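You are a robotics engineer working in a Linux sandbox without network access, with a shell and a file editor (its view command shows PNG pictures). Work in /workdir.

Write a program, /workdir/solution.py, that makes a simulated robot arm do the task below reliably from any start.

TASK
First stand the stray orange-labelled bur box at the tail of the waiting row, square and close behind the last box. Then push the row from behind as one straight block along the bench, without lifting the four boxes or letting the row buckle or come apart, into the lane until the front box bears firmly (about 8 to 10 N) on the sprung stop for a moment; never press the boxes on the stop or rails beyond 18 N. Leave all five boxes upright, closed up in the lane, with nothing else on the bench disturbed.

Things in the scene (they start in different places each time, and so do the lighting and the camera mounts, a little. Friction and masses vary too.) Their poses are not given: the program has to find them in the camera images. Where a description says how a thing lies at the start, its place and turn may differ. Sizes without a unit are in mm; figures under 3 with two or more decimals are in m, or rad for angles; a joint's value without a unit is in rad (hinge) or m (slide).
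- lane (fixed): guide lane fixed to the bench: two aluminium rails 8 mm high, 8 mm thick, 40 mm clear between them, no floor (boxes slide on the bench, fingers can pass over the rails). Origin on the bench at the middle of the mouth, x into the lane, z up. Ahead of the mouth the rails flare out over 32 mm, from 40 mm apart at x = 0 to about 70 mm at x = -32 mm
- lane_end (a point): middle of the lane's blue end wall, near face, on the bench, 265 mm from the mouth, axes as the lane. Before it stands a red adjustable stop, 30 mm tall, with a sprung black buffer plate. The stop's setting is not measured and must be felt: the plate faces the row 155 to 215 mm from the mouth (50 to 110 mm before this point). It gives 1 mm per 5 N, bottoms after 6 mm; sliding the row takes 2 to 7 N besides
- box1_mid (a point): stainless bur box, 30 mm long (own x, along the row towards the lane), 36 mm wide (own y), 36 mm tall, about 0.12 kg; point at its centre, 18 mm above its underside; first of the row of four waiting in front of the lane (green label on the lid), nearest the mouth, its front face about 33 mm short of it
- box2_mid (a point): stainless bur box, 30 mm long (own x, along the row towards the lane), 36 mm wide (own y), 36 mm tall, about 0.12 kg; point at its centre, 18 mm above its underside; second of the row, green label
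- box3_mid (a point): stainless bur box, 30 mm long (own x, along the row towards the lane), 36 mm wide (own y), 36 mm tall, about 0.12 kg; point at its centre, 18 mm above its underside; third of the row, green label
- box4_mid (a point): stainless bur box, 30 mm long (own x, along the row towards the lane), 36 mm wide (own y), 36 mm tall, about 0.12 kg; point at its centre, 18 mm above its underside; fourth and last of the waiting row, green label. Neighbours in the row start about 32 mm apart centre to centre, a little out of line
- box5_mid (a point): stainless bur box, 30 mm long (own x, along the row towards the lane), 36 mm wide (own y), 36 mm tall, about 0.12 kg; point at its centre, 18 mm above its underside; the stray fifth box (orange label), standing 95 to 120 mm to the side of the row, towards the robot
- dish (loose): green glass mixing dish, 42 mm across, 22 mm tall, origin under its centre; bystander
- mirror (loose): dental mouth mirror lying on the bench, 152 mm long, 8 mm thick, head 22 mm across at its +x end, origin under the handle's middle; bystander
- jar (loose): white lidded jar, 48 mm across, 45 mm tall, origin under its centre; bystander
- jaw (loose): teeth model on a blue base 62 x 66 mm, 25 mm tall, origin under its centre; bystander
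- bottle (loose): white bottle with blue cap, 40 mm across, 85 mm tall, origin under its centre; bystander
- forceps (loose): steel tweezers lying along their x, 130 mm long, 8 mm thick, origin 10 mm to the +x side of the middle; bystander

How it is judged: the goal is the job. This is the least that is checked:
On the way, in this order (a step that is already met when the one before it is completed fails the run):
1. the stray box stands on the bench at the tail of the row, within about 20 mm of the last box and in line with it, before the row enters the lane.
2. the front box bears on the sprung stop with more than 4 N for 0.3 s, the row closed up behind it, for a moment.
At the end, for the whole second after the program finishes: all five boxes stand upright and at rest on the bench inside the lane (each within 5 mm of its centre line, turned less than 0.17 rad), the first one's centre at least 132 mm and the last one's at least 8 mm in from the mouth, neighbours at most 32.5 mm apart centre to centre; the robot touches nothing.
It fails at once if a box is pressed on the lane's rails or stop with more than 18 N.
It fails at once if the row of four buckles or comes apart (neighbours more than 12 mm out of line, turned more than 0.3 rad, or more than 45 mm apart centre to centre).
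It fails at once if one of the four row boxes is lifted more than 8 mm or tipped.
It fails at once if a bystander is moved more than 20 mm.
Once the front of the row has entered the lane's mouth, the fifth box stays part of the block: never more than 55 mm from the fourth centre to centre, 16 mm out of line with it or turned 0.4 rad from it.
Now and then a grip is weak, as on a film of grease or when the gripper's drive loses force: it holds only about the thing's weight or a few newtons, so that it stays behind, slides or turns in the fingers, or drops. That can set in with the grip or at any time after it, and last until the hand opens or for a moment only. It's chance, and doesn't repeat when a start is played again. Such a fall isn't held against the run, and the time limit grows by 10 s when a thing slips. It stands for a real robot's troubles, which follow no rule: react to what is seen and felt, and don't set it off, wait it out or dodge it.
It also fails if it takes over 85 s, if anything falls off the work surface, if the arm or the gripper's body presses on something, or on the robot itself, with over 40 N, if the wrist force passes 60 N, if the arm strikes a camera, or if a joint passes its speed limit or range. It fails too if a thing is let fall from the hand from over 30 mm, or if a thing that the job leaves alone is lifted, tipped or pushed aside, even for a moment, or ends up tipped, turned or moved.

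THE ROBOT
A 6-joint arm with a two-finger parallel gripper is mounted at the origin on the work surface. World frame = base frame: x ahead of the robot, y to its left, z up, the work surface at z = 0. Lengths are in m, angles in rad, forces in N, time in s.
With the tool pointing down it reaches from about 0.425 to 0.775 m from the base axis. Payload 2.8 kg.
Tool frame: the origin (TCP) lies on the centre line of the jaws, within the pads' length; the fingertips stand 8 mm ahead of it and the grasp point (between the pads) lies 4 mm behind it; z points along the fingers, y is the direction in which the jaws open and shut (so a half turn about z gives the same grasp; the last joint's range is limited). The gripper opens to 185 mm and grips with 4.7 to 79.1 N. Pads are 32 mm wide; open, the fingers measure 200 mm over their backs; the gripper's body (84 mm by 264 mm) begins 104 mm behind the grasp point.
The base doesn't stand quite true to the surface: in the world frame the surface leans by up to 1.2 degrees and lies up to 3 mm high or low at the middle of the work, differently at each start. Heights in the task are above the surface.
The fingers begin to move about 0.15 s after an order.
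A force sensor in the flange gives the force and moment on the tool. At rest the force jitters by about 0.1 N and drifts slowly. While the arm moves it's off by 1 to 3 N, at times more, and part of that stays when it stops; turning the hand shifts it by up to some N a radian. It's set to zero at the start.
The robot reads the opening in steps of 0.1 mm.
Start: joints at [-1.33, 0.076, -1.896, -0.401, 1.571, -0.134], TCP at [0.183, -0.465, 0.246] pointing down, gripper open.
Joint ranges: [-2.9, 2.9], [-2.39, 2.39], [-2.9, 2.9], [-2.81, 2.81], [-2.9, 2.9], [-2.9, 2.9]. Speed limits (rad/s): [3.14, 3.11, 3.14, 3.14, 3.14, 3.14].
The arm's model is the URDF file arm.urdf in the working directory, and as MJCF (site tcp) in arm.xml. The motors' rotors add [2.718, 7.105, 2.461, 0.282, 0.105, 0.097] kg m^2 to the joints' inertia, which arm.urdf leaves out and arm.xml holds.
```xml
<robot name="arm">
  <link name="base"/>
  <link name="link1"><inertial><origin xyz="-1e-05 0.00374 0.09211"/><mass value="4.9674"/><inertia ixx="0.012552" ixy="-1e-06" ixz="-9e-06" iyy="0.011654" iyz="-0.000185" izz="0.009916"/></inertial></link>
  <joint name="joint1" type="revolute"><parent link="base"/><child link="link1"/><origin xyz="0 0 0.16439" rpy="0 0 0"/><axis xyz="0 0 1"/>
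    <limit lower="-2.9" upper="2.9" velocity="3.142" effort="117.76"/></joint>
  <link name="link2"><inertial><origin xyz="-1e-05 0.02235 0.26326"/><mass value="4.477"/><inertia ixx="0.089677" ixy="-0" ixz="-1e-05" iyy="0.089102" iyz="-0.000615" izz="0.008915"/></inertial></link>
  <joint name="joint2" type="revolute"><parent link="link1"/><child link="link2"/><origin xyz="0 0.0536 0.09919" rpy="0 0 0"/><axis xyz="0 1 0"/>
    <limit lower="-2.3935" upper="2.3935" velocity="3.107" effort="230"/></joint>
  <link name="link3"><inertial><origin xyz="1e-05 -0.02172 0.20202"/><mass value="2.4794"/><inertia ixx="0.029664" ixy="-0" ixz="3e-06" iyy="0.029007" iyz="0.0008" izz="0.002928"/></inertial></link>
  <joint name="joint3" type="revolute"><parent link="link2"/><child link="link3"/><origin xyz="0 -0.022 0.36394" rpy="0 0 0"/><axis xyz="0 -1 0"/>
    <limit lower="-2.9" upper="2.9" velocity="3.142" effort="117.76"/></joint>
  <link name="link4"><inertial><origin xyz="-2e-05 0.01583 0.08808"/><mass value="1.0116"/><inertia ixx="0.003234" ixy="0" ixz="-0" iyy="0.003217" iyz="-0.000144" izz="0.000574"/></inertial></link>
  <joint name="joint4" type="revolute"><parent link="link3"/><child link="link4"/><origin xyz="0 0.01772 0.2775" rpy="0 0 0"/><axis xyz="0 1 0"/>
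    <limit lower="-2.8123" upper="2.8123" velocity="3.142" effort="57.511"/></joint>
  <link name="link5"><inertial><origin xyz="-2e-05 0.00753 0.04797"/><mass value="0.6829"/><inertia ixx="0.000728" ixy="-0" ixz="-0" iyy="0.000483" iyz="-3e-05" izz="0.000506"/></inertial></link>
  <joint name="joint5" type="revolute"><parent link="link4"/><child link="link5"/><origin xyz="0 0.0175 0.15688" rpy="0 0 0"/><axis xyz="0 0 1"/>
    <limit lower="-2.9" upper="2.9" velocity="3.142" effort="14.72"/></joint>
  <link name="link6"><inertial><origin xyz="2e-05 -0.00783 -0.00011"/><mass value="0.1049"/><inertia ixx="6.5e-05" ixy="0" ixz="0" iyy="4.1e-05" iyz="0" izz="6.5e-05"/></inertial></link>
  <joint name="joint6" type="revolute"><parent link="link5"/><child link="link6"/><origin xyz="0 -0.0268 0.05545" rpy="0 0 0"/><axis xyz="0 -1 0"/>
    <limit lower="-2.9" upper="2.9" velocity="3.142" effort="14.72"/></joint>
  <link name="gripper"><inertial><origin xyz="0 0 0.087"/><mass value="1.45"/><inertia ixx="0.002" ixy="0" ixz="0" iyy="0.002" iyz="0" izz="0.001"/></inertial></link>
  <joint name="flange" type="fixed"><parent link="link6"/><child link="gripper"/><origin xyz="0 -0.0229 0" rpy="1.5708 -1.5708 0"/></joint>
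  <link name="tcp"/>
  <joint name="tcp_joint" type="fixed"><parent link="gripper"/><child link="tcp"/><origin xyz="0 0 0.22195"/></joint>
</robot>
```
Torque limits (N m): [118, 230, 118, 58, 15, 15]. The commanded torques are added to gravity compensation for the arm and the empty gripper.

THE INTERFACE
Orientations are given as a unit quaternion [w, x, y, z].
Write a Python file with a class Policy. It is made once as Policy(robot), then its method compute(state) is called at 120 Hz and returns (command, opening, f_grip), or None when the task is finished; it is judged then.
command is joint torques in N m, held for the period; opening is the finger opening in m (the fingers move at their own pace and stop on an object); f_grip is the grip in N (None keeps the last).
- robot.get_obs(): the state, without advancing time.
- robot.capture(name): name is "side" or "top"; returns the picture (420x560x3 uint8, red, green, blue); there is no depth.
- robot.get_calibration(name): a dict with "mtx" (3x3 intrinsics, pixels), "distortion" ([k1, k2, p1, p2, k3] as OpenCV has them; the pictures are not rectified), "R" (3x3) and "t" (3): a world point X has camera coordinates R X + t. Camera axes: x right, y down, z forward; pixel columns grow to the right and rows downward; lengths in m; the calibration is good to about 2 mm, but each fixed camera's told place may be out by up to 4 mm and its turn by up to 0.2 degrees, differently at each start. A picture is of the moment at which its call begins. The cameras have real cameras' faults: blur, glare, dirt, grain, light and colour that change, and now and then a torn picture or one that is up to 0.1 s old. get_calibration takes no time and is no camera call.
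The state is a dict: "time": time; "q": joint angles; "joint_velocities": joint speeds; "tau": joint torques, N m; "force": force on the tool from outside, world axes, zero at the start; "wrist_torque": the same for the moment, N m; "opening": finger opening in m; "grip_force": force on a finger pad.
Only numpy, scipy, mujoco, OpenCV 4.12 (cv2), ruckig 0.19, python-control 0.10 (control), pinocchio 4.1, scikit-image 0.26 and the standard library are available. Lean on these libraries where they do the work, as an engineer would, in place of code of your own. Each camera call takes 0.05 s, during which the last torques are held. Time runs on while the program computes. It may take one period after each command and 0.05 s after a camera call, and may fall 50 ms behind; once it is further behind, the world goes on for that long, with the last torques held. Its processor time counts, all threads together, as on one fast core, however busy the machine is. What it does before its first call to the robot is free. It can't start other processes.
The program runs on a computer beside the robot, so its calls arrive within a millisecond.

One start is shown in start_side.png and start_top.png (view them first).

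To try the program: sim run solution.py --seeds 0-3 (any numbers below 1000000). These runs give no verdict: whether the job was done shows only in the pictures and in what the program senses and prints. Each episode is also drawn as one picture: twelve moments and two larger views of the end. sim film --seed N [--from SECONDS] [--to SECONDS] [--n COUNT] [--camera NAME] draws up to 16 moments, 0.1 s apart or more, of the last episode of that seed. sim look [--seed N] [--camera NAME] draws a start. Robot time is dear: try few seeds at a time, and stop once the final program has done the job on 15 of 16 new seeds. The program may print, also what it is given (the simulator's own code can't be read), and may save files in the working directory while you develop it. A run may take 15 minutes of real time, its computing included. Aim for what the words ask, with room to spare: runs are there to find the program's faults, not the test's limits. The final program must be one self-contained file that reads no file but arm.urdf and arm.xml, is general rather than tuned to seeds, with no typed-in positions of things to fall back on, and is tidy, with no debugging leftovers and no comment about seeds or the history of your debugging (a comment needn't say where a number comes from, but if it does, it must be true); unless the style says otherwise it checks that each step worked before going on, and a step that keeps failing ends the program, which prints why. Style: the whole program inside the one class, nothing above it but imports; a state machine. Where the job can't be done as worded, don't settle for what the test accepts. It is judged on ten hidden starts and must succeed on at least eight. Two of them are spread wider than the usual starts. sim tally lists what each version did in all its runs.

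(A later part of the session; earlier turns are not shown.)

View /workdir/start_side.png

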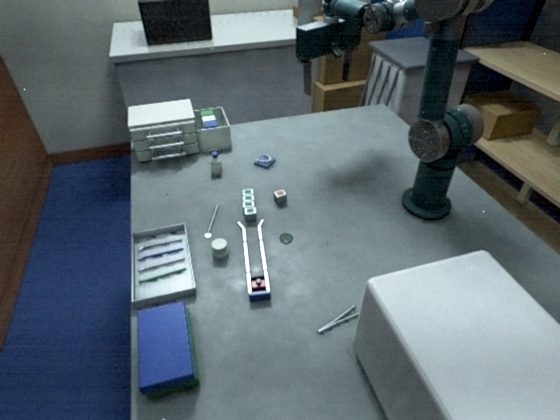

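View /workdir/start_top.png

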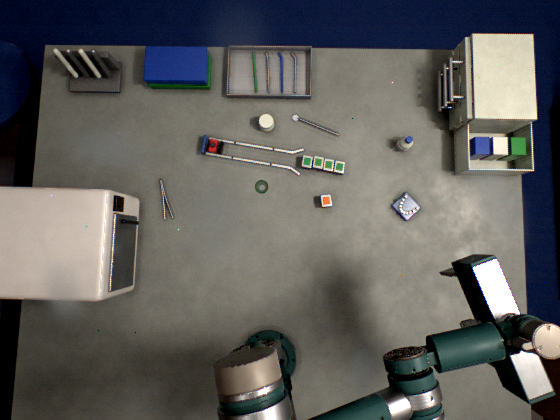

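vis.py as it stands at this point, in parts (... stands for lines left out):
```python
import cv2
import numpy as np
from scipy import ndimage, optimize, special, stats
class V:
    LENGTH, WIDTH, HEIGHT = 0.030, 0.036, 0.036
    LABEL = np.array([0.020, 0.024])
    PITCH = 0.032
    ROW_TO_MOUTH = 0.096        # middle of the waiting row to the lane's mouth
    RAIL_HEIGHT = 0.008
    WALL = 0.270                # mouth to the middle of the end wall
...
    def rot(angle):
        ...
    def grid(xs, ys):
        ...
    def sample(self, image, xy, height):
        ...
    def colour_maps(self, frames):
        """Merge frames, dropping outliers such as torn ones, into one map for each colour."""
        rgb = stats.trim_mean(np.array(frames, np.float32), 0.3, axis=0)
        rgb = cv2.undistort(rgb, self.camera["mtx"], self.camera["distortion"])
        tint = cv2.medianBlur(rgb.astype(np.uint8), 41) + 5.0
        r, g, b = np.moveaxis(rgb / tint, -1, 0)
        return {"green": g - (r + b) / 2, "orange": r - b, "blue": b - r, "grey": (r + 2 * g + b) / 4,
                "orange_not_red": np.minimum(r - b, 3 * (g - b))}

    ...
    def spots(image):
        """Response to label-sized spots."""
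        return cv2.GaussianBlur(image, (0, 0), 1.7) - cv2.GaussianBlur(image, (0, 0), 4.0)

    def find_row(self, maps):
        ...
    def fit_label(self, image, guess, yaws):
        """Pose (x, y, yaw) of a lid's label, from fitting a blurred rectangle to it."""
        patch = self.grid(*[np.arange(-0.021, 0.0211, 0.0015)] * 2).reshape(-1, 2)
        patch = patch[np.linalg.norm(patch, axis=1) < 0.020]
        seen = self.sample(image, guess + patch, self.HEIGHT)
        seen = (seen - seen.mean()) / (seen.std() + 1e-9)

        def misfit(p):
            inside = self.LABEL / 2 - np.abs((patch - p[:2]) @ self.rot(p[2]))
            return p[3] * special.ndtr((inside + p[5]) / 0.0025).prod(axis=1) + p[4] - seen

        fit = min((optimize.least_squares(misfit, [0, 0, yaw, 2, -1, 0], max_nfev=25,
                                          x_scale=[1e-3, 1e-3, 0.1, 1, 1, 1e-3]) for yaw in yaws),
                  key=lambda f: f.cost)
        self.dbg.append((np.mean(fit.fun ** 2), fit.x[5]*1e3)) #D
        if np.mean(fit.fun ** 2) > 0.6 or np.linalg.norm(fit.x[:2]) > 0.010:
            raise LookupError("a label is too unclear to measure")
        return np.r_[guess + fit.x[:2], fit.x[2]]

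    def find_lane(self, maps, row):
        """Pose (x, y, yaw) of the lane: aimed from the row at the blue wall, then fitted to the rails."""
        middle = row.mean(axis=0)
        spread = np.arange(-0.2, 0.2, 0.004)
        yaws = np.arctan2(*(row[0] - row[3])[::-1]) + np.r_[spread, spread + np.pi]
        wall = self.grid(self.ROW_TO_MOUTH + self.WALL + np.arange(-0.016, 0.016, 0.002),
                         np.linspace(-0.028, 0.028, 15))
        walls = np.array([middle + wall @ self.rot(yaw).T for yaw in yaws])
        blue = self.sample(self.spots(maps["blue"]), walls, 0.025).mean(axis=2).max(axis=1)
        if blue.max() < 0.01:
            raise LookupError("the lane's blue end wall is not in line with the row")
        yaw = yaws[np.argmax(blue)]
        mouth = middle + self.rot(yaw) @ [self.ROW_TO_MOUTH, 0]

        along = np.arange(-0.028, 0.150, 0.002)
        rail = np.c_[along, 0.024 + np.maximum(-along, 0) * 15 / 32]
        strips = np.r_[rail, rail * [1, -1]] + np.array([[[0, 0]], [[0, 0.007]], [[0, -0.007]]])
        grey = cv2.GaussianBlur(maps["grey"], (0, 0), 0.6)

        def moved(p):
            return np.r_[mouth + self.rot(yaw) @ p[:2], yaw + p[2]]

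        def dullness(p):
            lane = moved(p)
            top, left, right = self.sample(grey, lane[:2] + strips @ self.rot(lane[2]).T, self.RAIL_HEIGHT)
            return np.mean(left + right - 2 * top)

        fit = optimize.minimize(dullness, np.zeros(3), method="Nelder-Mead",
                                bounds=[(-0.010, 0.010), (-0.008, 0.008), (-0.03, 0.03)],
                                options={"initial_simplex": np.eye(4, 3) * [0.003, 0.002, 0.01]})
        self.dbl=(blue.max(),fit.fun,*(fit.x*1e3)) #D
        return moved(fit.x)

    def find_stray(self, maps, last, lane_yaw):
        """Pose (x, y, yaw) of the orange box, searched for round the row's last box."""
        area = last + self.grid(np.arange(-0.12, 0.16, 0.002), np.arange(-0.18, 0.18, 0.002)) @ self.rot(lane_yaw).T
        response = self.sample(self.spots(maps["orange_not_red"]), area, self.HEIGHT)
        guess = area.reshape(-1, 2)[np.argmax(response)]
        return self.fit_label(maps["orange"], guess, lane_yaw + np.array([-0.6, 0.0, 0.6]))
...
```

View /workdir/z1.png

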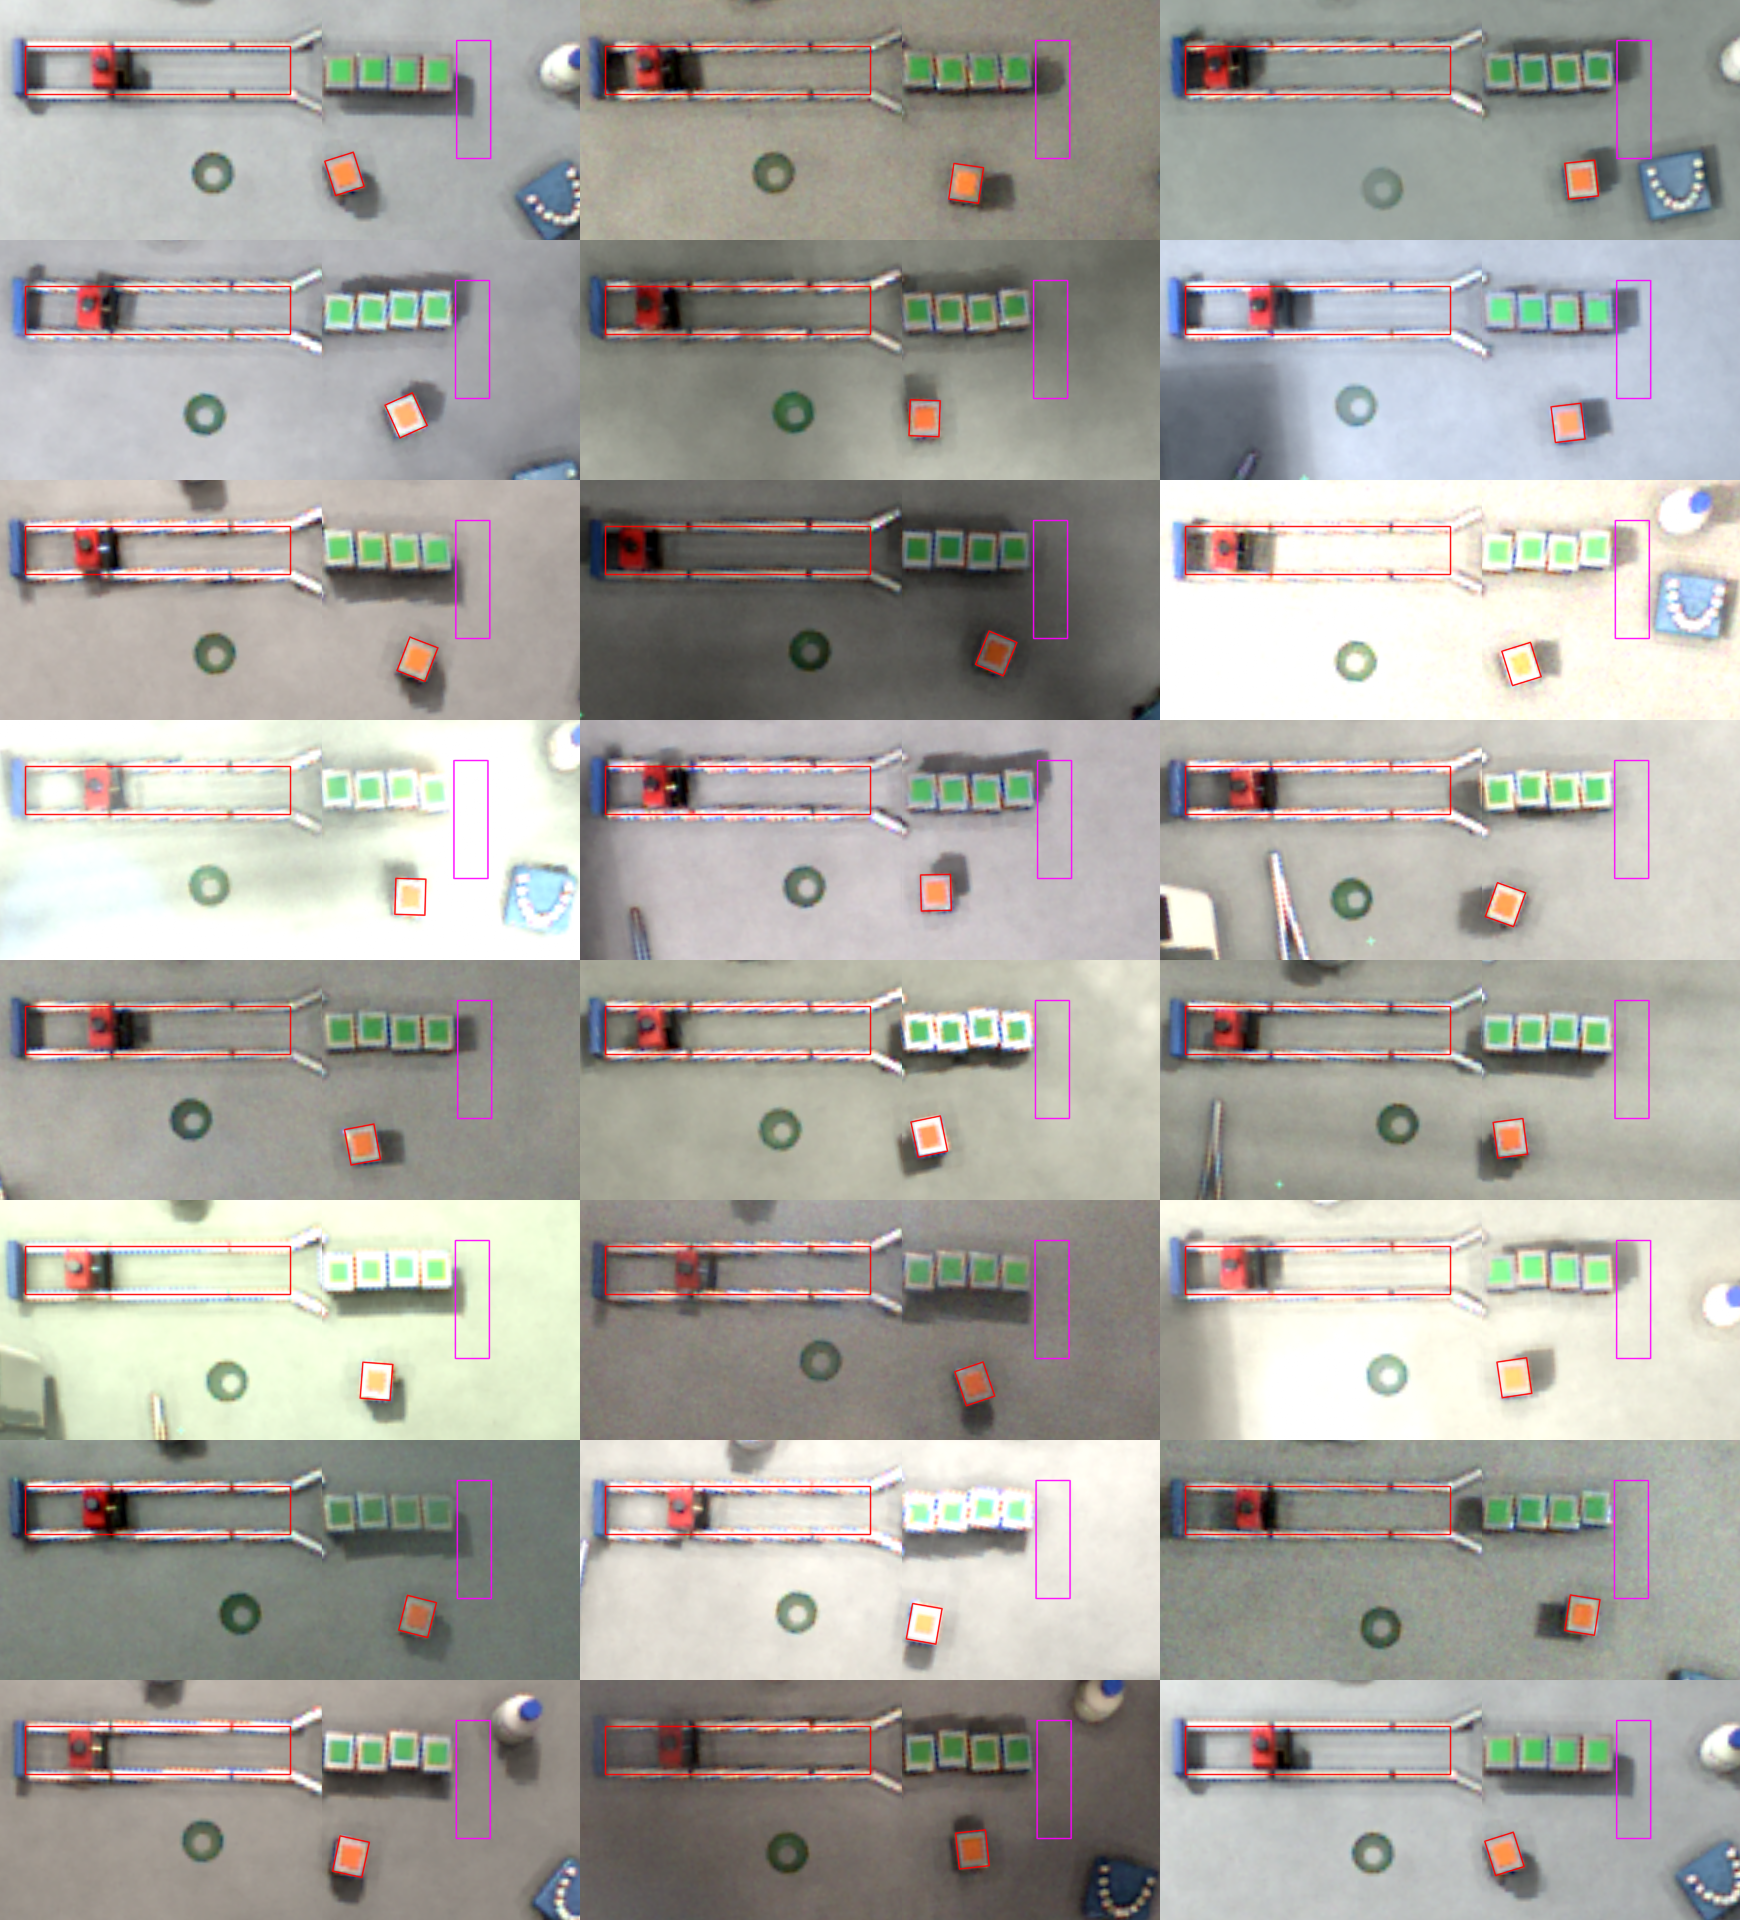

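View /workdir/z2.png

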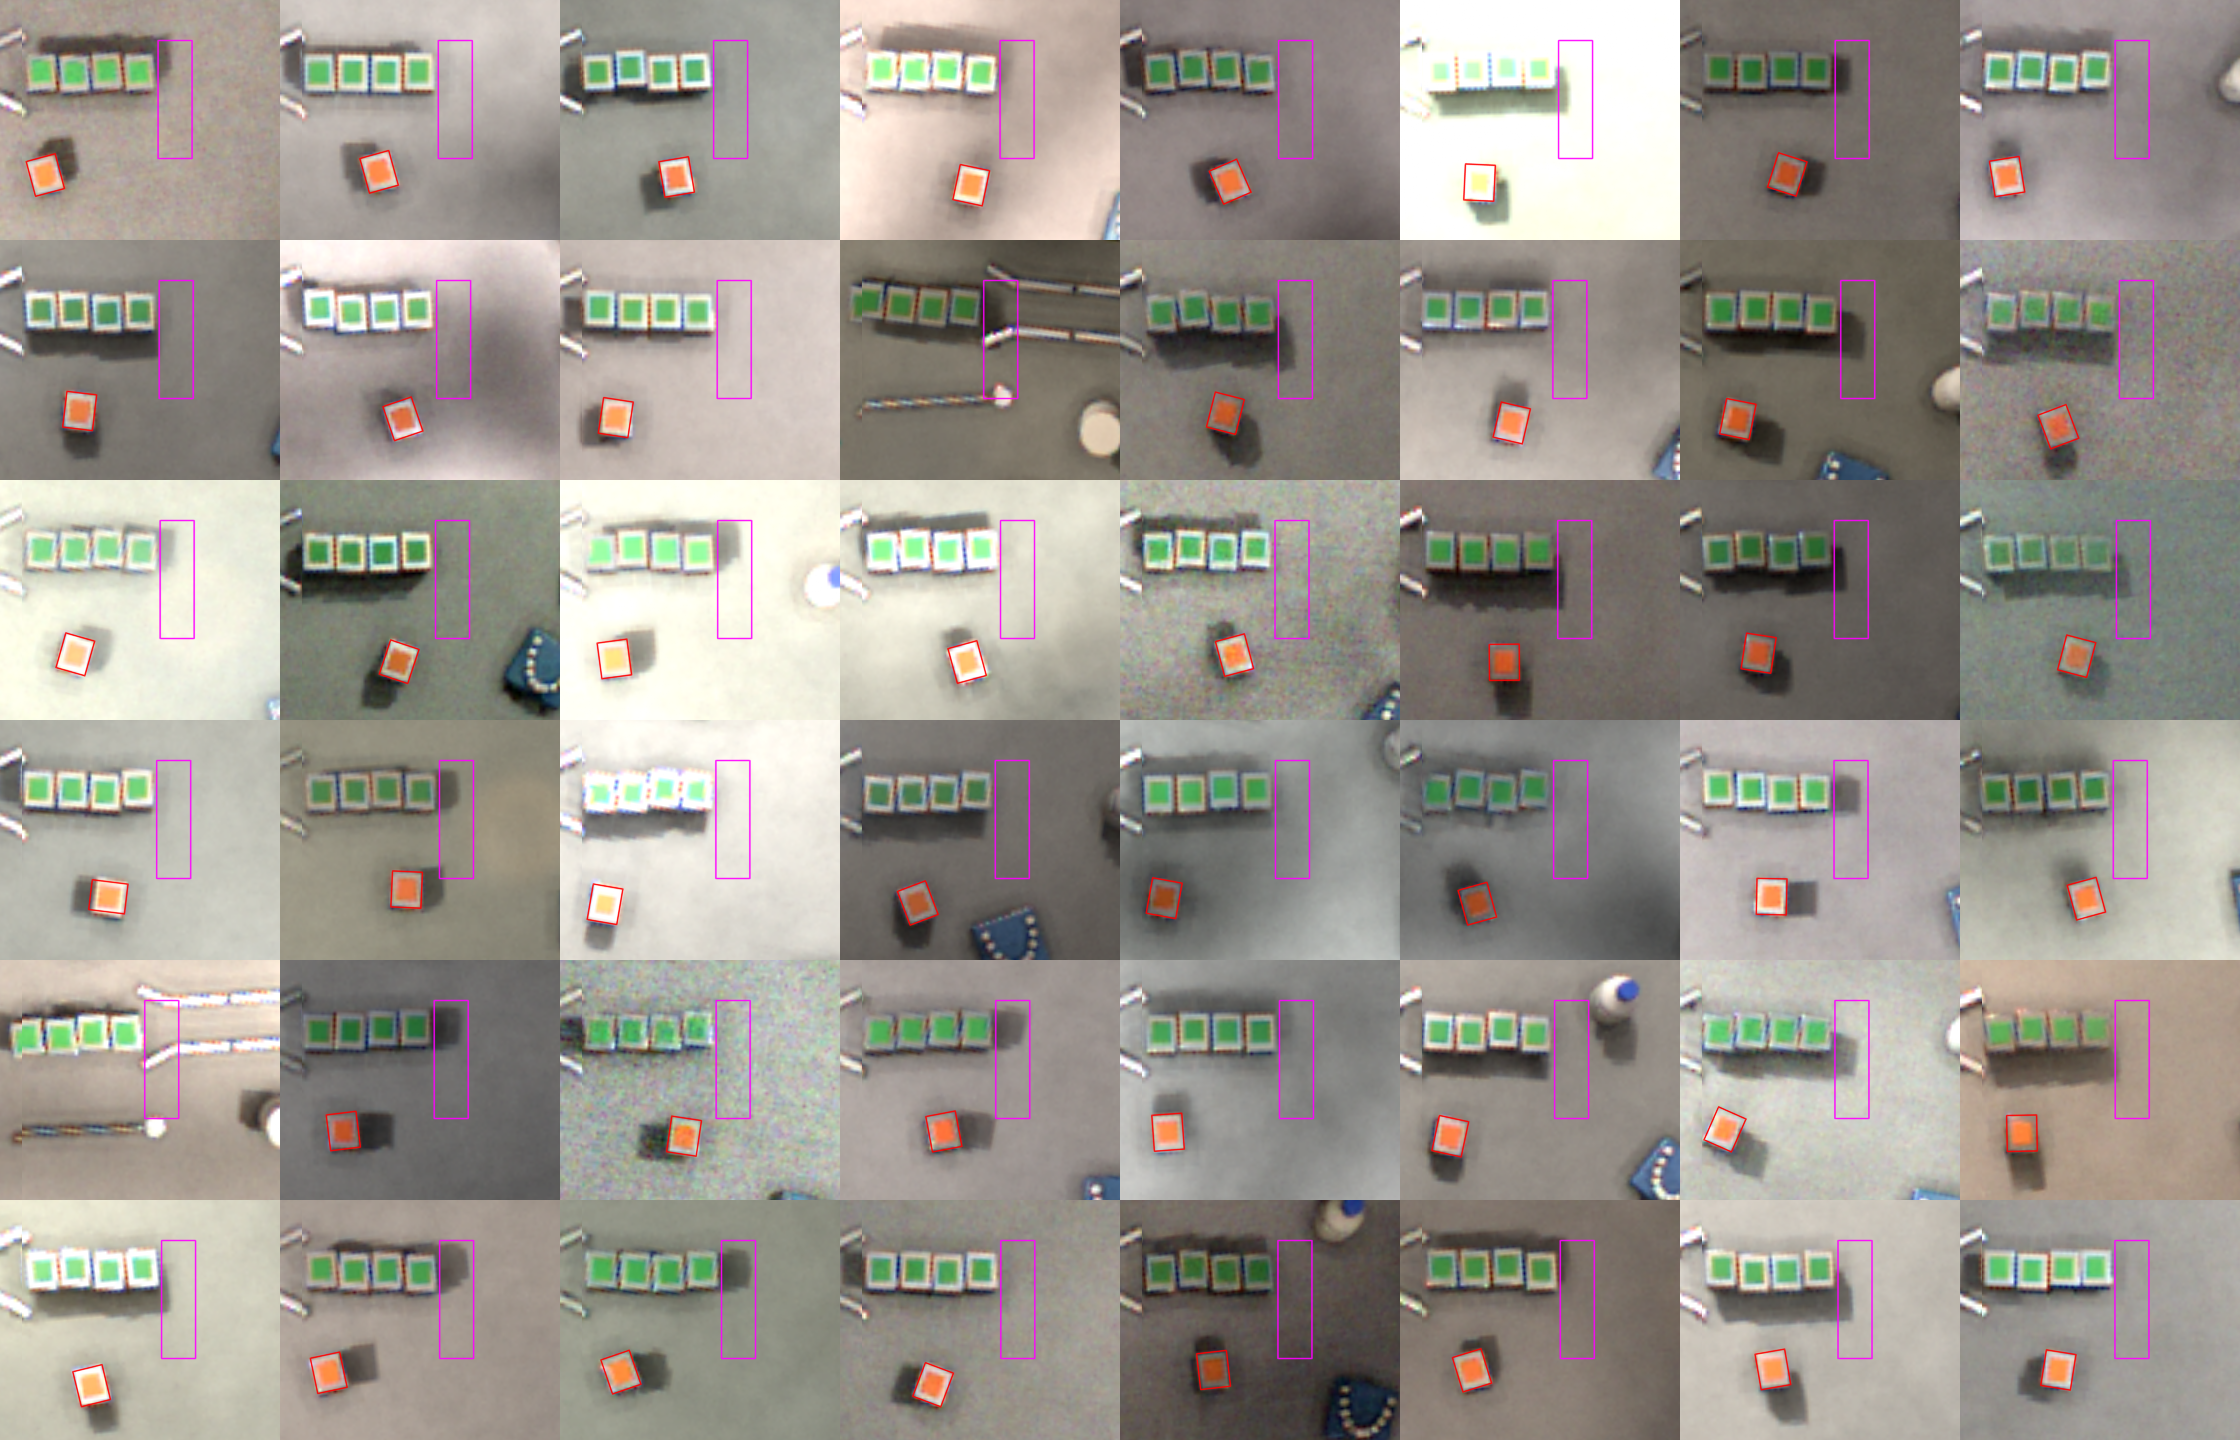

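```bash
cd /workdir; cat > solution.py <<'E'
from collections import Counter, deque

import cv2
import mujoco
import numpy as np
import ruckig
from scipy import ndimage, optimize, special, stats
from scipy.spatial.transform import Rotation


class Policy:
    """Stands the stray bur box at the tail of the row and pushes the row onto the lane's stop.

    A state machine. Each state is a generator that yields once per control period and returns
    the next state's name. Without mishaps the order is

        survey, feel_bench, square, stage, inspect, insert, inspect, start_row, push, inspect.

    A failed step leads to `inspect`, which looks again and picks the state that suits what it sees.
    Lane coordinates are u (into the lane, from its mouth), v (to the left) and turn (about the vertical).
    """

    class StepFailed(Exception):
        """A check on the step under way did not hold."""

    DT = 1 / 120
    MAX_TRIES = 3

    # The scene.
    LENGTH, WIDTH, HEIGHT = 0.030, 0.036, 0.036
    LABEL = np.array([0.019, 0.023])
    PITCH = 0.032
    ROW_TO_MOUTH = 0.097            # from the middle of the waiting row
    MOUTH_TO_WALL = 0.270
    RAIL_HEIGHT = 0.008
    STOP_RANGE = (0.155, 0.215)
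    STOP_STIFFNESS = 5000.0
    CAMERA_ERROR = 0.011            # largest believable offset between camera and arm

    # The robot.
    TIP = 0.008                     # fingertips ahead of the TCP
    PAD_WIDTH = 0.032
    FULL_OPENING = 0.185
    GRIP_FORCE = 25.0
    BANDWIDTH = 45.0
    DRY_FRICTION = np.array([4.4, 9.0, 5.7, 2.3, 0.6, 0.6])
    VISCOUS_FRICTION = np.array([3.0, 5.5, 4.5, 1.1, 0.3, 0.3])
    TORQUE_LIMIT = np.array([100.0, 200.0, 100.0, 50.0, 13.0, 13.0])
    PARK = np.array([0.36, -0.36, 0.125, 0.0, 0.0, -np.pi / 2])    # leaves the top camera's view free

    # The job. Heights are of the fingertips above the bench.
    TRAVEL_HEIGHT = 0.110           # clears the bottle
    HOVER_HEIGHT = 0.046            # clears the boxes
    GRIP_HEIGHT = 0.014
    PUSH_HEIGHT = 0.011             # clears the rails, and too low to tip a box
    CARRY_LIFT = 0.004
    TAIL_GAP = 0.004
    STAGE_SIDE = 0.057              # how far beside the row a held box passes it
    PRESS_FORCE = 9.0
    JAM_FORCE = 12.0

    def __init__(self, robot):
        self.model = mujoco.MjModel.from_xml_path("arm.xml")
        self.model.opt.gravity[:] = 0
        self.data = mujoco.MjData(self.model)
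        self.robot = robot
        self.camera = {key: np.array(value, float) for key, value in robot.get_calibration("top").items()}
        self.obs = robot.get_obs()

        # The commanded tool pose is (x, y, z, tilt about x, tilt about y, yaw).
        self.q_ref = np.array(self.obs["q"], float)
        position, axes, _ = self.kinematics(self.q_ref)
        self.pose = np.r_[position, 0.0, 0.0, np.arctan2(axes[1, 0], axes[0, 0])]
        self.q_ref = self.solve_joints()
        self.qd_ref = np.zeros(6)
        self.integral = np.zeros(6)
        self.opening = self.FULL_OPENING
        self.forces = deque(maxlen=60)

        self.bench = np.zeros(3)    # z = a x + b y + c
        self.lane = None            # world (x, y, yaw), as the camera sees it
        self.shift = np.zeros(2)    # (u, v) to add to what the camera sees to get where the arm finds it
        self.shift_known = False
        self.row = None             # (u, v) of the four boxes, front first
        self.stray = None           # (u, v, turn)
        self.staged_at = None       # world (x, y) at which the arm left the stray box
        self.pressed = False

        self.visits = Counter()
        self.machine = self.run_states()

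    def compute(self, state):
        self.obs = state
        self.forces.append(np.array(state["force"]))
        try:
            next(self.machine)
        except StopIteration:
            return None
        return self.torques(), self.opening, self.GRIP_FORCE

    # ------------------------------------------------------------------ state machine

    def run_states(self):
        state, trouble = "survey", "the camera shows that it did not work"
        while state != "done":
            self.visits[state] += 1
            if self.visits[state] > self.MAX_TRIES:
                print(f"Giving up: '{state}' was tried {self.MAX_TRIES} times; {trouble}.")
                yield from self.rise(self.TRAVEL_HEIGHT)
                return
            try:
                state = yield from getattr(self, f"state_{state}")()
            except self.StepFailed as failure:
                trouble = str(failure)
                print(f"'{state}' failed: {trouble}.")
                if state not in ("survey", "feel_bench"):
                    state = "inspect"
        print("Done: five boxes stand closed up in the lane.")

    def state_survey(self):
        """Find the lane and the boxes from the start pose."""
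        self.opening = 0.0
        yield from self.look()
        return "feel_bench"

    def state_feel_bench(self):
        """Measure the bench's plane: touch it twice in the empty lane and once beside the row."""
        self.opening = 0.0
        beside = (self.row[3, 0] + 0.010, self.stray[1] / 2)
        touches, ceiling = [], 0.011
        yield from self.travel(self.at(0.110, 0.0, self.HOVER_HEIGHT))
        for (u, v), hop in (((0.110, 0.0), 0.015), ((0.010, 0.0), 0.050), (beside, 0.050)):
            over = self.at(u, v, 0.0)
            over[2] = self.pose[2]
            yield from self.move(over)
            yield from self.move(self.at(u, v, ceiling), 0.12)
            if not (yield from self.lower(self.at(u, v, -0.012), 0.012, 3.0)):
                raise self.StepFailed("the bench was not felt")
            touches.append(self.tool_position() - [0, 0, self.TIP])
            self.bench, ceiling = np.array([0.0, 0.0, touches[-1][2]]), 0.005
            yield from self.rise(hop)
        touches = np.array(touches)
        plane = np.linalg.solve(np.c_[touches[:, :2], np.ones(3)], touches[:, 2])
        if np.linalg.norm(plane[:2]) > 0.04:
            self.bench = np.zeros(3)
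            raise self.StepFailed("the touches do not lie on a nearly level plane")
        self.bench = plane
        return "square"

    def state_square(self):
        """Close the jaws along the stray box, which squares it and fixes where it is lengthwise."""
        u, v, turn = self.stray
        yield from self.grip(u, v, turn + np.pi / 2, self.LENGTH, 0.013)
        yield from self.release()
        return "stage"

    def state_stage(self):
        """Set the stray box down level with the row's tail, where the camera can check it."""
        u, v, turn = self.stray
        side = self.row[3, 1] + np.copysign(self.STAGE_SIDE, v)
        yield from self.grip(u, v, turn, self.WIDTH, 0.007 if abs(v) < 0.070 else 0.013)
        way_out = [(u, side)] if abs(v) < abs(side) else []
        yield from self.carry(way_out + [(self.tail() - 0.002, side)])
        self.staged_at = self.tool_position()[:2]
        yield from self.release()
        return "inspect"

    def state_inspect(self):
        """Move aside, look, and choose what to do next."""
        yield from self.travel(self.PARK)
        yield from self.look()
        self.visits["inspect"] = 0
        if self.staged_at is not None and not self.shift_known:
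            self.measure_shift()
        self.staged_at = None

        u, v, turn = self.stray
        if self.pressed and self.closed_up_in_lane():
            return "done"
        if abs(u - self.tail()) < 0.007 and abs(v) < 0.004 and abs(turn) < 0.2:
            return "start_row" if self.row_waiting() else "push"
        if not self.shift_known:
            return "square"
        return "stage" if abs(v) > 0.010 and u > self.tail() + self.TAIL_GAP else "insert"

    def state_insert(self):
        """Stand the stray box on the lane's centre line, close behind the last box."""
        u, v, turn = self.stray
        setback = 0.002             # keeps the pads behind the box's front face
        yield from self.grip(u - setback, v, turn, self.WIDTH, 0.006)
        yield from self.carry([(self.tail() - setback, v), (self.tail() - setback, 0.0)])
        yield from self.release()
        return "inspect"

    def state_start_row(self):
        """Close the row up and start it with one finger of the open hand, the other being ahead of it.

        That needs little room behind the row, where a bystander may stand, and frees room for both fingers.
        """
        self.opening = self.FULL_OPENING
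        start = self.stray[0] - self.LENGTH / 2 - 0.003 + self.FULL_OPENING / 2
        yield from self.reach_down(start, 0.0, self.PUSH_HEIGHT, np.pi / 2, lean=0.01)
        zero = yield from self.resting_force()
        yield from self.slide(self.at(start + 0.040, 0.0, self.PUSH_HEIGHT, np.pi / 2, lean=0.01), 0.025, zero)
        self.stray[0] += 0.037
        yield from self.back_off(0.003, 0.03)
        return "push"

    def state_push(self):
        """Push the row into the lane with the edges of both fingers until the stop is felt."""
        yield from self.rise(self.TRAVEL_HEIGHT)
        self.opening = 0.012
        front = self.stray[0] + 4.5 * self.LENGTH

        def behind_row(front_face):
            return front_face - 5 * self.LENGTH - self.PAD_WIDTH / 2, 0.0, self.PUSH_HEIGHT, 0.0, 0.02

        yield from self.reach_down(*behind_row(front - 0.004))
        zero = yield from self.resting_force()
        near = self.STOP_RANGE[0] - 0.025
        if front < near:
            yield from self.slide(self.at(*behind_row(near)), 0.035, zero)

        drag = []

        def stop_felt():
            drag.append(self.push_force(zero, 4))
            if len(drag) > 70:
                self.drag = np.median(drag[-150:-20])
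            return drag[-1] > self.drag + 3.0

        self.drag = 7.0
        if not (yield from self.move(self.at(*behind_row(self.STOP_RANGE[1] + 0.015)), 0.010, stop_felt)):
            yield from self.back_off(0.005, 0.03)
            raise self.StepFailed("the stop was not felt")
        self.zero = zero
        return "press"

    def state_press(self):
        """Load the stop, over and above the row's sliding friction, hold, and let go slowly."""
        def load():
            return self.push_force(self.zero, 10) - self.drag

        goal = self.pose.copy()
        goal[:3] += 0.003 * self.forward()
        yield from self.move(goal, 0.001, lambda: load() > self.PRESS_FORCE)
        yield from self.wait(0.8)
        held = load()
        yield from self.back_off(0.003, 0.005)
        yield from self.back_off(0.004, 0.03)
        print(f"Pressed the stop with {held:.1f} N, besides {self.drag:.1f} N of friction.")
        self.pressed = True
        return "inspect"

    # ------------------------------------------------------------------ what is known of the scene

    def tail(self):
        """The u at which the stray box belongs."""
        return self.row[3, 0] - self.LENGTH - self.TAIL_GAP

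    def row_waiting(self):
        return self.row[0, 0] < -0.040

    def closed_up_in_lane(self):
        u, v = np.vstack([self.row, self.stray[:2]]).T
        return u[0] > 0.132 and np.all(np.abs(v) < 0.005) and np.all(np.abs(np.diff(u) + self.LENGTH) < 0.002)

    def measure_shift(self):
        """Compare where the arm left the stray box with where the camera sees it."""
        shift = self.to_lane(self.staged_at) - self.stray[:2]
        believable = np.abs(shift) < self.CAMERA_ERROR
        self.shift = np.where(believable, shift, self.shift)
        self.shift_known = believable.all()
        if not self.shift_known:
            print("The box is not where the hand left off: it slipped.")

    def to_lane(self, xy):
        return (xy - self.lane[:2]) @ self.rot(self.lane[2])

    def forward(self):
        """World direction into the lane, along the bench."""
        heading = self.rot(self.lane[2])[:, 0]
        return np.r_[heading, heading @ self.bench[:2]]

    def bench_z(self, xy):
        return xy @ self.bench[:2] + self.bench[2]

    def at(self, u, v, height, turn=0.0, lean=0.0):
        """Tool pose square to the bench. At turn 0 the jaws close across the lane; lean puts the tips ahead."""
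        xy = self.lane[:2] + self.rot(self.lane[2]) @ (self.shift + [u, v])
        slope = self.bench[:2] + lean * self.forward()[:2]
        yaw = self.lane[2] % np.pi - np.pi + turn
        return np.r_[xy, self.bench_z(xy) + height + self.TIP, slope[1], -slope[0], yaw]

    # ------------------------------------------------------------------ handling

    def grip(self, u, v, turn, size, clearance):
        self.opening = size + 2 * clearance
        yield from self.reach_down(u, v, self.GRIP_HEIGHT, turn)
        while self.opening > size - 0.008:
            self.opening -= 0.07 * self.DT
            yield
        yield from self.wait(0.3)
        if not self.holding(size):
            found = self.obs["opening"]
            yield from self.release()
            raise self.StepFailed(f"the jaws closed to {found * 1e3:.1f} mm instead of {size * 1e3:.0f} mm")

    def holding(self, size):
        return abs(self.obs["opening"] - size) < 0.002

    def carry(self, waypoints):
        """Carry the held box just above the bench, square to the lane, and set it down by feel."""
        height = self.GRIP_HEIGHT + self.CARRY_LIFT
        yield from self.rise(height)
        for u, v in waypoints:
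            if (yield from self.move(self.at(u, v, height), 0.09, lambda: not self.holding(self.WIDTH))):
                yield from self.release()
                raise self.StepFailed("the box slipped out of the jaws")
        yield from self.lower(self.at(*waypoints[-1], self.GRIP_HEIGHT - 0.001), 0.008, 2.5)

    def release(self):
        self.opening = self.obs["opening"] + 0.007
        yield from self.await_jaws()
        yield from self.rise(self.HOVER_HEIGHT)

    def await_jaws(self):
        if not (yield from self.wait(2.0, lambda: abs(self.obs["opening"] - self.opening) < 0.001)):
            raise self.StepFailed("the jaws did not reach their opening")

    def reach_down(self, u, v, height, turn=0.0, lean=0.0):
        """Bring the fingers down beside the boxes, stopping if they land on something."""
        yield from self.travel(self.at(u, v, self.HOVER_HEIGHT, turn, lean))
        if (yield from self.lower(self.at(u, v, height, turn, lean), 0.045, 6.0)):
            raise self.StepFailed("the fingers met something on the way down")

    def slide(self, goal, speed, zero):
        """Push the row over a stretch where only friction should resist."""
        if (yield from self.move(goal, speed, lambda: self.push_force(zero, 3) > self.JAM_FORCE)):
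            yield from self.back_off(0.005, 0.03)
            raise self.StepFailed("the row jammed short of the stop")

    # ------------------------------------------------------------------ force sensing

    def force(self, samples):
        return np.mean(list(self.forces)[-samples:], axis=0)

    def resting_force(self):
        yield from self.wait(0.25)
        return self.force(20)

    def push_force(self, zero, samples):
        return (zero - self.force(samples)) @ self.forward()

    # ------------------------------------------------------------------ motion

    def wait(self, duration, until=None):
        """Hold the pose; returns whether `until` came true."""
        for _ in range(round(duration / self.DT)):
            if until and until():
                return True
            yield
        return False

    def move(self, goal, speed=0.45, until=None):
        """Move the tool in a straight line; returns whether `until` came true and cut the move short."""
        acceleration = min(1.8, 12 * speed)
        plan = ruckig.InputParameter(6)
        plan.current_position, plan.target_position = self.pose.tolist(), goal.tolist()
        plan.max_velocity = [speed] * 3 + [0.3, 0.3, 1.7]
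        plan.max_acceleration = [acceleration] * 3 + [2.0, 2.0, 8.0]
        plan.max_jerk = [15 * acceleration] * 3 + [30.0, 30.0, 100.0]
        plan.synchronization = ruckig.Synchronization.Phase
        trajectory = ruckig.Trajectory(6)
        ruckig.Ruckig(6).calculate(plan, trajectory)
        for time in np.arange(self.DT, trajectory.duration + self.DT, self.DT):
            self.pose = np.array(trajectory.at_time(min(time, trajectory.duration))[0])
            yield
            if until and until():
                return True
        return False

    def lower(self, goal, speed, threshold):
        """Move down until something pushes back; returns whether it did."""
        yield from self.wait(0.12)
        zero = self.force(10)[2]
        return (yield from self.move(goal, speed, lambda: self.force(2)[2] - zero > threshold))

    def rise(self, height):
        goal = self.pose.copy()
        goal[2] = self.bench_z(goal[:2]) + height + self.TIP
        if goal[2] > self.pose[2]:
            yield from self.move(goal)

    def back_off(self, distance, speed):
        yield from self.move(self.pose - np.r_[distance * self.forward(), 0, 0, 0], speed)

    def travel(self, goal):
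        """Go up, across and, once the jaws are set, down to the goal."""
        if np.linalg.norm(goal[:2] - self.pose[:2]) > 0.010:
            yield from self.rise(self.TRAVEL_HEIGHT)
        over = goal.copy()
        over[2] = max(goal[2], self.pose[2])
        yield from self.move(over)
        yield from self.await_jaws()
        yield from self.move(goal)

    # ------------------------------------------------------------------ arm control

    def kinematics(self, q):
        """The tool's position, axes and Jacobian."""
        self.data.qpos[:] = q
        mujoco.mj_kinematics(self.model, self.data)
        mujoco.mj_comPos(self.model, self.data)
        tcp = self.data.site("tcp")
        jacobian = np.zeros((6, 6))
        mujoco.mj_jacSite(self.model, self.data, jacobian[:3], jacobian[3:], tcp.id)
        return tcp.xpos.copy(), tcp.xmat.reshape(3, 3).copy(), jacobian

    def tool_position(self):
        return self.kinematics(self.obs["q"])[0]

    def solve_joints(self):
        """Joint angles for the commanded pose, by Newton steps from the previous ones."""
        wanted = Rotation.from_rotvec([*self.pose[3:5], 0]) * Rotation.from_euler("xz", [np.pi, self.pose[5]])
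        q = self.q_ref.copy()
        for _ in range(2):
            position, axes, jacobian = self.kinematics(q)
            twist = (wanted * Rotation.from_matrix(axes.T)).as_rotvec()
            q += np.linalg.solve(jacobian, np.r_[self.pose[:3] - position, twist])
        return q

    def torques(self):
        """Computed-torque PID control with friction feedforward."""
        q_ref = self.solve_joints()
        qd_ref = (q_ref - self.q_ref) / self.DT
        qdd_ref = np.clip((qd_ref - self.qd_ref) / self.DT, -12, 12)
        self.q_ref, self.qd_ref = q_ref, qd_ref

        self.data.qpos[:], self.data.qvel[:] = self.obs["q"], qd_ref
        mujoco.mj_forward(self.model, self.data)
        inertia = np.zeros((6, 6))
        mujoco.mj_fullM(self.model, self.data, inertia)
        spring = self.BANDWIDTH ** 2 * inertia @ (q_ref - self.obs["q"])
        damper = 1.6 * self.BANDWIDTH * inertia @ (qd_ref - self.obs["joint_velocities"])
        self.integral = np.clip(self.integral + 6 * self.DT * spring, -15, 15)
        friction = self.DRY_FRICTION * np.tanh(qd_ref / 0.001) + self.VISCOUS_FRICTION * qd_ref
        torque = inertia @ qdd_ref + self.data.qfrc_bias + friction + spring + damper + self.integral
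        return np.clip(torque, -self.TORQUE_LIMIT, self.TORQUE_LIMIT)

    # ------------------------------------------------------------------ vision

    def look(self):
        """Measure the boxes with the top camera, and the lane too until the row has been pushed."""
        yield from self.wait(0.15)
        self.integral[:] = 0        # torques are held during camera calls, so let friction alone hold the arm
        yield
        maps = self.colour_maps([self.robot.capture("top") for _ in range(7)])
        row = self.find_row(maps)
        if not self.visits["start_row"] + self.visits["push"]:
            self.lane = self.find_lane(maps, row)
        row = row[np.argsort(-self.to_lane(row)[:, 0])]
        stray = self.find_stray(maps, row[3])
        turn = (stray[2] - self.lane[2] + np.pi / 4) % (np.pi / 2) - np.pi / 4
        self.row, self.stray = self.to_lane(row), np.r_[self.to_lane(stray[:2]), turn]
        yield

    @staticmethod
    def rot(angle):
        c, s = np.cos(angle), np.sin(angle)
        return np.array([[c, -s], [s, c]])

    @staticmethod
    def grid(xs, ys):
        return np.stack(np.meshgrid(xs, ys, indexing="ij"), axis=-1)

    @staticmethod
    def spots(image):
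        """Response to label-sized spots."""
        return cv2.GaussianBlur(image, (0, 0), 1.7) - cv2.GaussianBlur(image, (0, 0), 4.0)

    def sample(self, image, xy, height):
        """The undistorted picture's values at world points xy, `height` above the bench."""
        points = np.concatenate([xy, self.bench_z(xy)[..., None] + height], axis=-1)
        rays = points @ self.camera["R"].T + self.camera["t"]
        pixels = (rays / rays[..., 2:]) @ self.camera["mtx"].T
        return ndimage.map_coordinates(image, [pixels[..., 1], pixels[..., 0]], order=1, mode="nearest")

    def colour_maps(self, frames):
        """Merge frames, dropping outliers such as torn ones, into maps of colour relative to the bench."""
        rgb = stats.trim_mean(np.array(frames, np.float32), 0.3, axis=0)
        rgb = cv2.undistort(rgb, self.camera["mtx"], self.camera["distortion"])
        surroundings = cv2.medianBlur(rgb.astype(np.uint8), 41) + 5.0
        r, g, b = np.moveaxis(rgb / surroundings, -1, 0)
        return {"grey": (r + 2 * g + b) / 4, "green": g - (r + b) / 2, "blue": b - r, "red": r - g,
                "orange": r - b, "orange_not_red": np.minimum(r - b, 3 * (g - b))}

    def fit_label(self, image, guess, yaws):
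        """World pose (x, y, yaw) of a lid's label, from fitting a blurred rectangle to it."""
        patch = self.grid(*[np.linspace(-0.021, 0.021, 29)] * 2).reshape(-1, 2)
        patch = patch[np.linalg.norm(patch, axis=1) < 0.019]
        seen = self.sample(image, guess + patch, self.HEIGHT)
        seen = (seen - seen.mean()) / (seen.std() + 1e-9)

        def misfit(parameters):
            x, y, yaw, contrast, level, growth = parameters
            inside = self.LABEL / 2 + growth - np.abs((patch - [x, y]) @ self.rot(yaw))
            return contrast * special.ndtr(inside / 0.0025).prod(axis=1) + level - seen

        fits = [optimize.least_squares(misfit, [0, 0, yaw, 2, -1, 0], max_nfev=25,
                                       x_scale=[1e-3, 1e-3, 0.1, 1, 1, 1e-3]) for yaw in yaws]
        best = min(fits, key=lambda fit: fit.cost)
        if np.mean(best.fun ** 2) > 0.6 or np.linalg.norm(best.x[:2]) > 0.010:
            raise self.StepFailed("a label is too unclear to measure")
        return np.r_[guess + best.x[:2], best.x[2]]

    def find_row(self, maps):
        """World centres of four evenly spaced green labels, searched for in front of the robot."""
        spots = self.spots(maps["green"])
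        area = self.grid(np.arange(0.35, 0.80, 0.002), np.arange(-0.45, 0.45, 0.002))
        response = self.sample(spots, area, self.HEIGHT)
        is_peak = response == ndimage.maximum_filter(response, 9)
        peaks = area[is_peak][np.argsort(-response[is_peak])[:30]]
        rows = np.array([np.linspace(a, b, 4) for a in peaks for b in peaks
                         if abs(np.linalg.norm(a - b) - 3 * self.PITCH) < 0.014])
        if not len(rows):
            raise self.StepFailed("no row of four green labels is in sight")
        on = self.sample(spots, rows, self.HEIGHT).min(axis=1)
        between = self.sample(spots, (rows[:, 1:] + rows[:, :-1]) / 2, self.HEIGHT).mean(axis=1)
        row = rows[np.argmax(on - np.maximum(between, 0) / 2)]
        yaw = np.arctan2(*(row[0] - row[3])[::-1])
        return np.array([self.fit_label(maps["green"], xy, [yaw])[:2] for xy in row])

    def find_stray(self, maps, last_box):
        """World pose (x, y, yaw) of the orange label, searched for round the row's last box."""
        area = self.grid(np.arange(-0.12, 0.16, 0.002), np.arange(-0.18, 0.18, 0.002)).reshape(-1, 2)
        area = area[(area[:, 0] < 0) | (np.abs(area[:, 1]) > 0.030)]
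        area = last_box + area @ self.rot(self.lane[2]).T
        guess = area[np.argmax(self.sample(self.spots(maps["orange_not_red"]), area, self.HEIGHT))]
        return self.fit_label(maps["orange"], guess, self.lane[2] + np.array([-0.5, 0.0, 0.5]))

    def find_lane(self, maps, row):
        """World pose (x, y, yaw) of the lane: aimed from the row at its stop and wall, then fitted to its rails."""
        middle = row.mean(axis=0)
        spread = np.arange(-0.2, 0.2, 0.004)
        yaws = np.arctan2(*(row[0] - row[3])[::-1]) + np.r_[spread, spread + np.pi]

        def best_bar(colour, near, far, half_width):
            bars = self.grid(self.ROW_TO_MOUTH + np.arange(near, far, 0.002), np.linspace(-1, 1, 15) * half_width)
            points = np.array([middle + bars @ self.rot(heading).T for heading in yaws])
            return self.sample(self.spots(maps[colour]), points, 0.025).mean(axis=2).max(axis=1)

        stop = best_bar("red", self.STOP_RANGE[0], self.MOUTH_TO_WALL, 0.018)
        wall = best_bar("blue", self.MOUTH_TO_WALL - 0.016, self.MOUTH_TO_WALL + 0.016, 0.028)
        wall[stop < stop.max() / 2] = 0
        if wall.max() < 0.01:
            raise self.StepFailed("the lane's stop and end wall are not seen in line with the row")
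        yaw = yaws[np.argmax(wall)]

        along = np.arange(-0.028, 0.150, 0.002)
        rail = np.c_[along, 0.024 + np.maximum(-along, 0) * 15 / 32]
        strips = np.r_[rail, rail * [1, -1]] + np.array([[[0, 0]], [[0, 0.007]], [[0, -0.007]]])
        grey = cv2.GaussianBlur(maps["grey"], (0, 0), 0.6)

        def lane_pose(change):
            return np.r_[middle + self.rot(yaw) @ (change[:2] + [self.ROW_TO_MOUTH, 0]), yaw + change[2]]

        def dullness(change):
            lane = lane_pose(change)
            top, left, right = self.sample(grey, lane[:2] + strips @ self.rot(lane[2]).T, self.RAIL_HEIGHT)
            return np.mean(left + right - 2 * top)

        fit = optimize.minimize(dullness, np.zeros(3), method="Nelder-Mead",
                                bounds=[(-0.010, 0.010), (-0.008, 0.008), (-0.03, 0.03)],
                                options={"initial_simplex": np.eye(4, 3) * [0.003, 0.002, 0.01]})
        return lane_pose(fit.x)
E
cat > devtail.py <<'E'

import pickle as _pk
np.set_printoptions(precision=1,suppress=True,linewidth=200)
_P=Policy
class Policy(_P):
    def __init__(s,r):
        s.L=[];s.ev=[];s.ims=[];s.seq=''
        for n in [n for n in dir(_P) if n.startswith('state_')]:
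            def w(n=n):
                s.ev.append((s.obs['time'],n[6:]));return getattr(_P,n)(s)
            setattr(s,n,w)
        super().__init__(r);s.id='%06d'%(abs(s.camera['t'].sum())*1e8%1e6);print('id',s.id)
    def colour_maps(s,f):
        s.ims.append(np.median(f,0).astype('u1')) if len(s.ims)<0 else s.ims.append(f[3]);return super().colour_maps(f)
    def look(s):
        yield from super().look()
        print('%.1f'%s.obs['time'],'row',s.row.T.ravel()*1e3,'stray',s.stray*[1e3,1e3,57.3],'lane',s.lane*[1e3,1e3,57.3]);s.dump()
    def measure_shift(s):
        super().measure_shift();print('shift',s.shift*1e3,'bench',s.bench*1e3)
    def dump(s):
        _pk.dump(dict(L=np.array(s.L),ev=s.ev,ims=s.ims,cam=s.camera,lane=s.lane,shift=s.shift,bench=s.bench),open(f'data/run_{s.id}.pkl','wb'))
    def compute(s,st):
        o=super().compute(st)
        s.L.append(np.r_[st['time'],s.pose[:3],s.tool_position(),st['force'],st['opening'],st['grip_force'],st['wrist_torque']])
        if o is None: s.dump();print(' '.join('%s@%.1f'%(n,t) for t,n in s.ev))
        return o
E
cat > plot.py <<'E'
import sys,pickle,numpy as np,matplotlib.pyplot as P
ids=sys.argv[1:];f,A=P.subplots(len(ids),3,figsize=(20,4.2*len(ids)),squeeze=False,gridspec_kw=dict(width_ratios=[3.5,1,1]))
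for i,a in zip(ids,A):
    d=pickle.load(open(f'data/run_{i}.pkl','rb'));L=d['L'];t=L[:,0];c,s=np.cos(d['lane'][2]),np.sin(d['lane'][2]);R=np.array([[c,-s],[s,c]])
    F=np.c_[-L[:,7:9]@R,L[:,9]];u=((L[:,4:6]-d['lane'][:2])@R-d['shift'])[:,0]*1e3+166
    a[0].plot(t,F,lw=.6);a[0].plot(t,L[:,11]/2,'k',lw=.6);a[0].plot(t,L[:,10]*200,'m',lw=.6);a[0].set_ylim(-12,22);a[0].set_title(i)
    for tt,n in d['ev']:a[0].text(tt,20,n);a[0].axvline(tt,lw=.5)
    tp=[tt for tt,n in d['ev'] if n=='press']
    if tp:
        m=(t>tp[0]-1)&(t<tp[0]+3.5);a[1].plot(t[m],F[m],lw=.7);a[1].plot(t[m],5*(u[m]-u[m].max())+10,'k');a[1].set_ylim(-6,18);a[2].plot(u[m],F[m,0],'.-',lw=.4,ms=2);a[2].set_xlim(u[m].max()-4,u[m].max()+.3)
    for b in a:b.grid()
P.tight_layout();P.savefig('z1.png')
E
cat solution.py devtail.py > dev.py; time sim run dev.py --seeds 0-1
```

```text
seed 0: ran (53.32 s, 0.42 s of it while the program computed)
  peaks (forces smoothed over 0.04 s; joint_speed as a share of its limit): {'wrist_N': 14.18, 'joint_speed': 0.59}
  printed:
    id 321208
    0.7 row [ -49.4  -82.  -115.4 -147.4    0.2    1.5    1.    -1.6] stray [-131.1  109.1    6.1] lane [582.9 -89.8  80.4]
    20.1 row [ -49.2  -81.7 -115.1 -147.3    0.3    1.5    1.    -1.6] stray [-181.1   52.3   -2.3] lane [582.5 -89.9  80.6]
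    shift [-1.9  3.1] bench [-1.4 11.4  3.9]
    27.0 row [ -49.2  -81.7 -115.2 -147.2    0.2    1.6    1.2   -1.4] stray [-181.6    0.3    4. ] lane [582.5 -89.9  80.6]
    Pressed the stop with 10.3 N, besides 1.6 N of friction.
    52.0 row [187.6 157.6 127.4  97.4  -0.7   0.6   0.1  -2.1] stray [67.4 -1.  -0.2] lane [582.5 -89.9  80.6]
    Done: five boxes stand closed up in the lane.
    survey@0.0 feel_bench@0.7 square@8.5 stage@13.1 inspect@18.4 insert@20.1 inspect@25.1 start_row@27.0 push@31.9 press@46.9 inspect@49.9
seed 1: ran (57.54 s, 0.57 s of it while the program computed)
  peaks (forces smoothed over 0.04 s; joint_speed as a share of its limit): {'wrist_N': 10.56, 'joint_speed': 0.55}
  printed:
    id 792576
    0.7 row [ -48.7  -81.4 -113.4 -146.1    1.2    0.7   -1.6   -2.2] stray [-115.7  104.9   24.5] lane [537.8 -55.6  98.8]
    20.4 row [ -49.   -81.6 -113.7 -146.5    1.1    0.8   -1.8   -2.2] stray [-174.7   56.    -0.8] lane [537.9 -55.4  98.8]
    shift [-7.5 -1.2] bench [-16.9  -1.1   8.4]
    26.6 row [ -48.9  -81.7 -113.6 -146.5    1.2    0.9   -1.8   -2.2] stray [-182.1   55.    -2.1] lane [537.9 -55.4  98.8]
    33.7 row [ -49.   -81.8 -113.7 -146.5    1.1    0.8   -1.7   -2.3] stray [-180.7    0.1    0.9] lane [537.9 -55.3  98.8]
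    Pressed the stop with 8.9 N, besides 2.0 N of friction.
    56.2 row [157.9 127.9  97.6  67.6   0.9   0.7  -1.9  -2.6] stray [37.5 -0.6  8. ] lane [537.9 -55.3  98.8]
    Done: five boxes stand closed up in the lane.
    survey@0.0 feel_bench@0.7 square@8.7 stage@13.5 inspect@18.7 stage@20.4 inspect@24.9 insert@26.6 inspect@31.8 start_row@33.7 push@38.8 press@50.8 inspect@54.1
seed 0 drawn, picture: /workdir/pics/film_29_0.png
seed 1 drawn, picture: /workdir/pics/film_29_1.png
2 run

real	1m0.639s
user	0m0.026s
sys	0m0.015s
```

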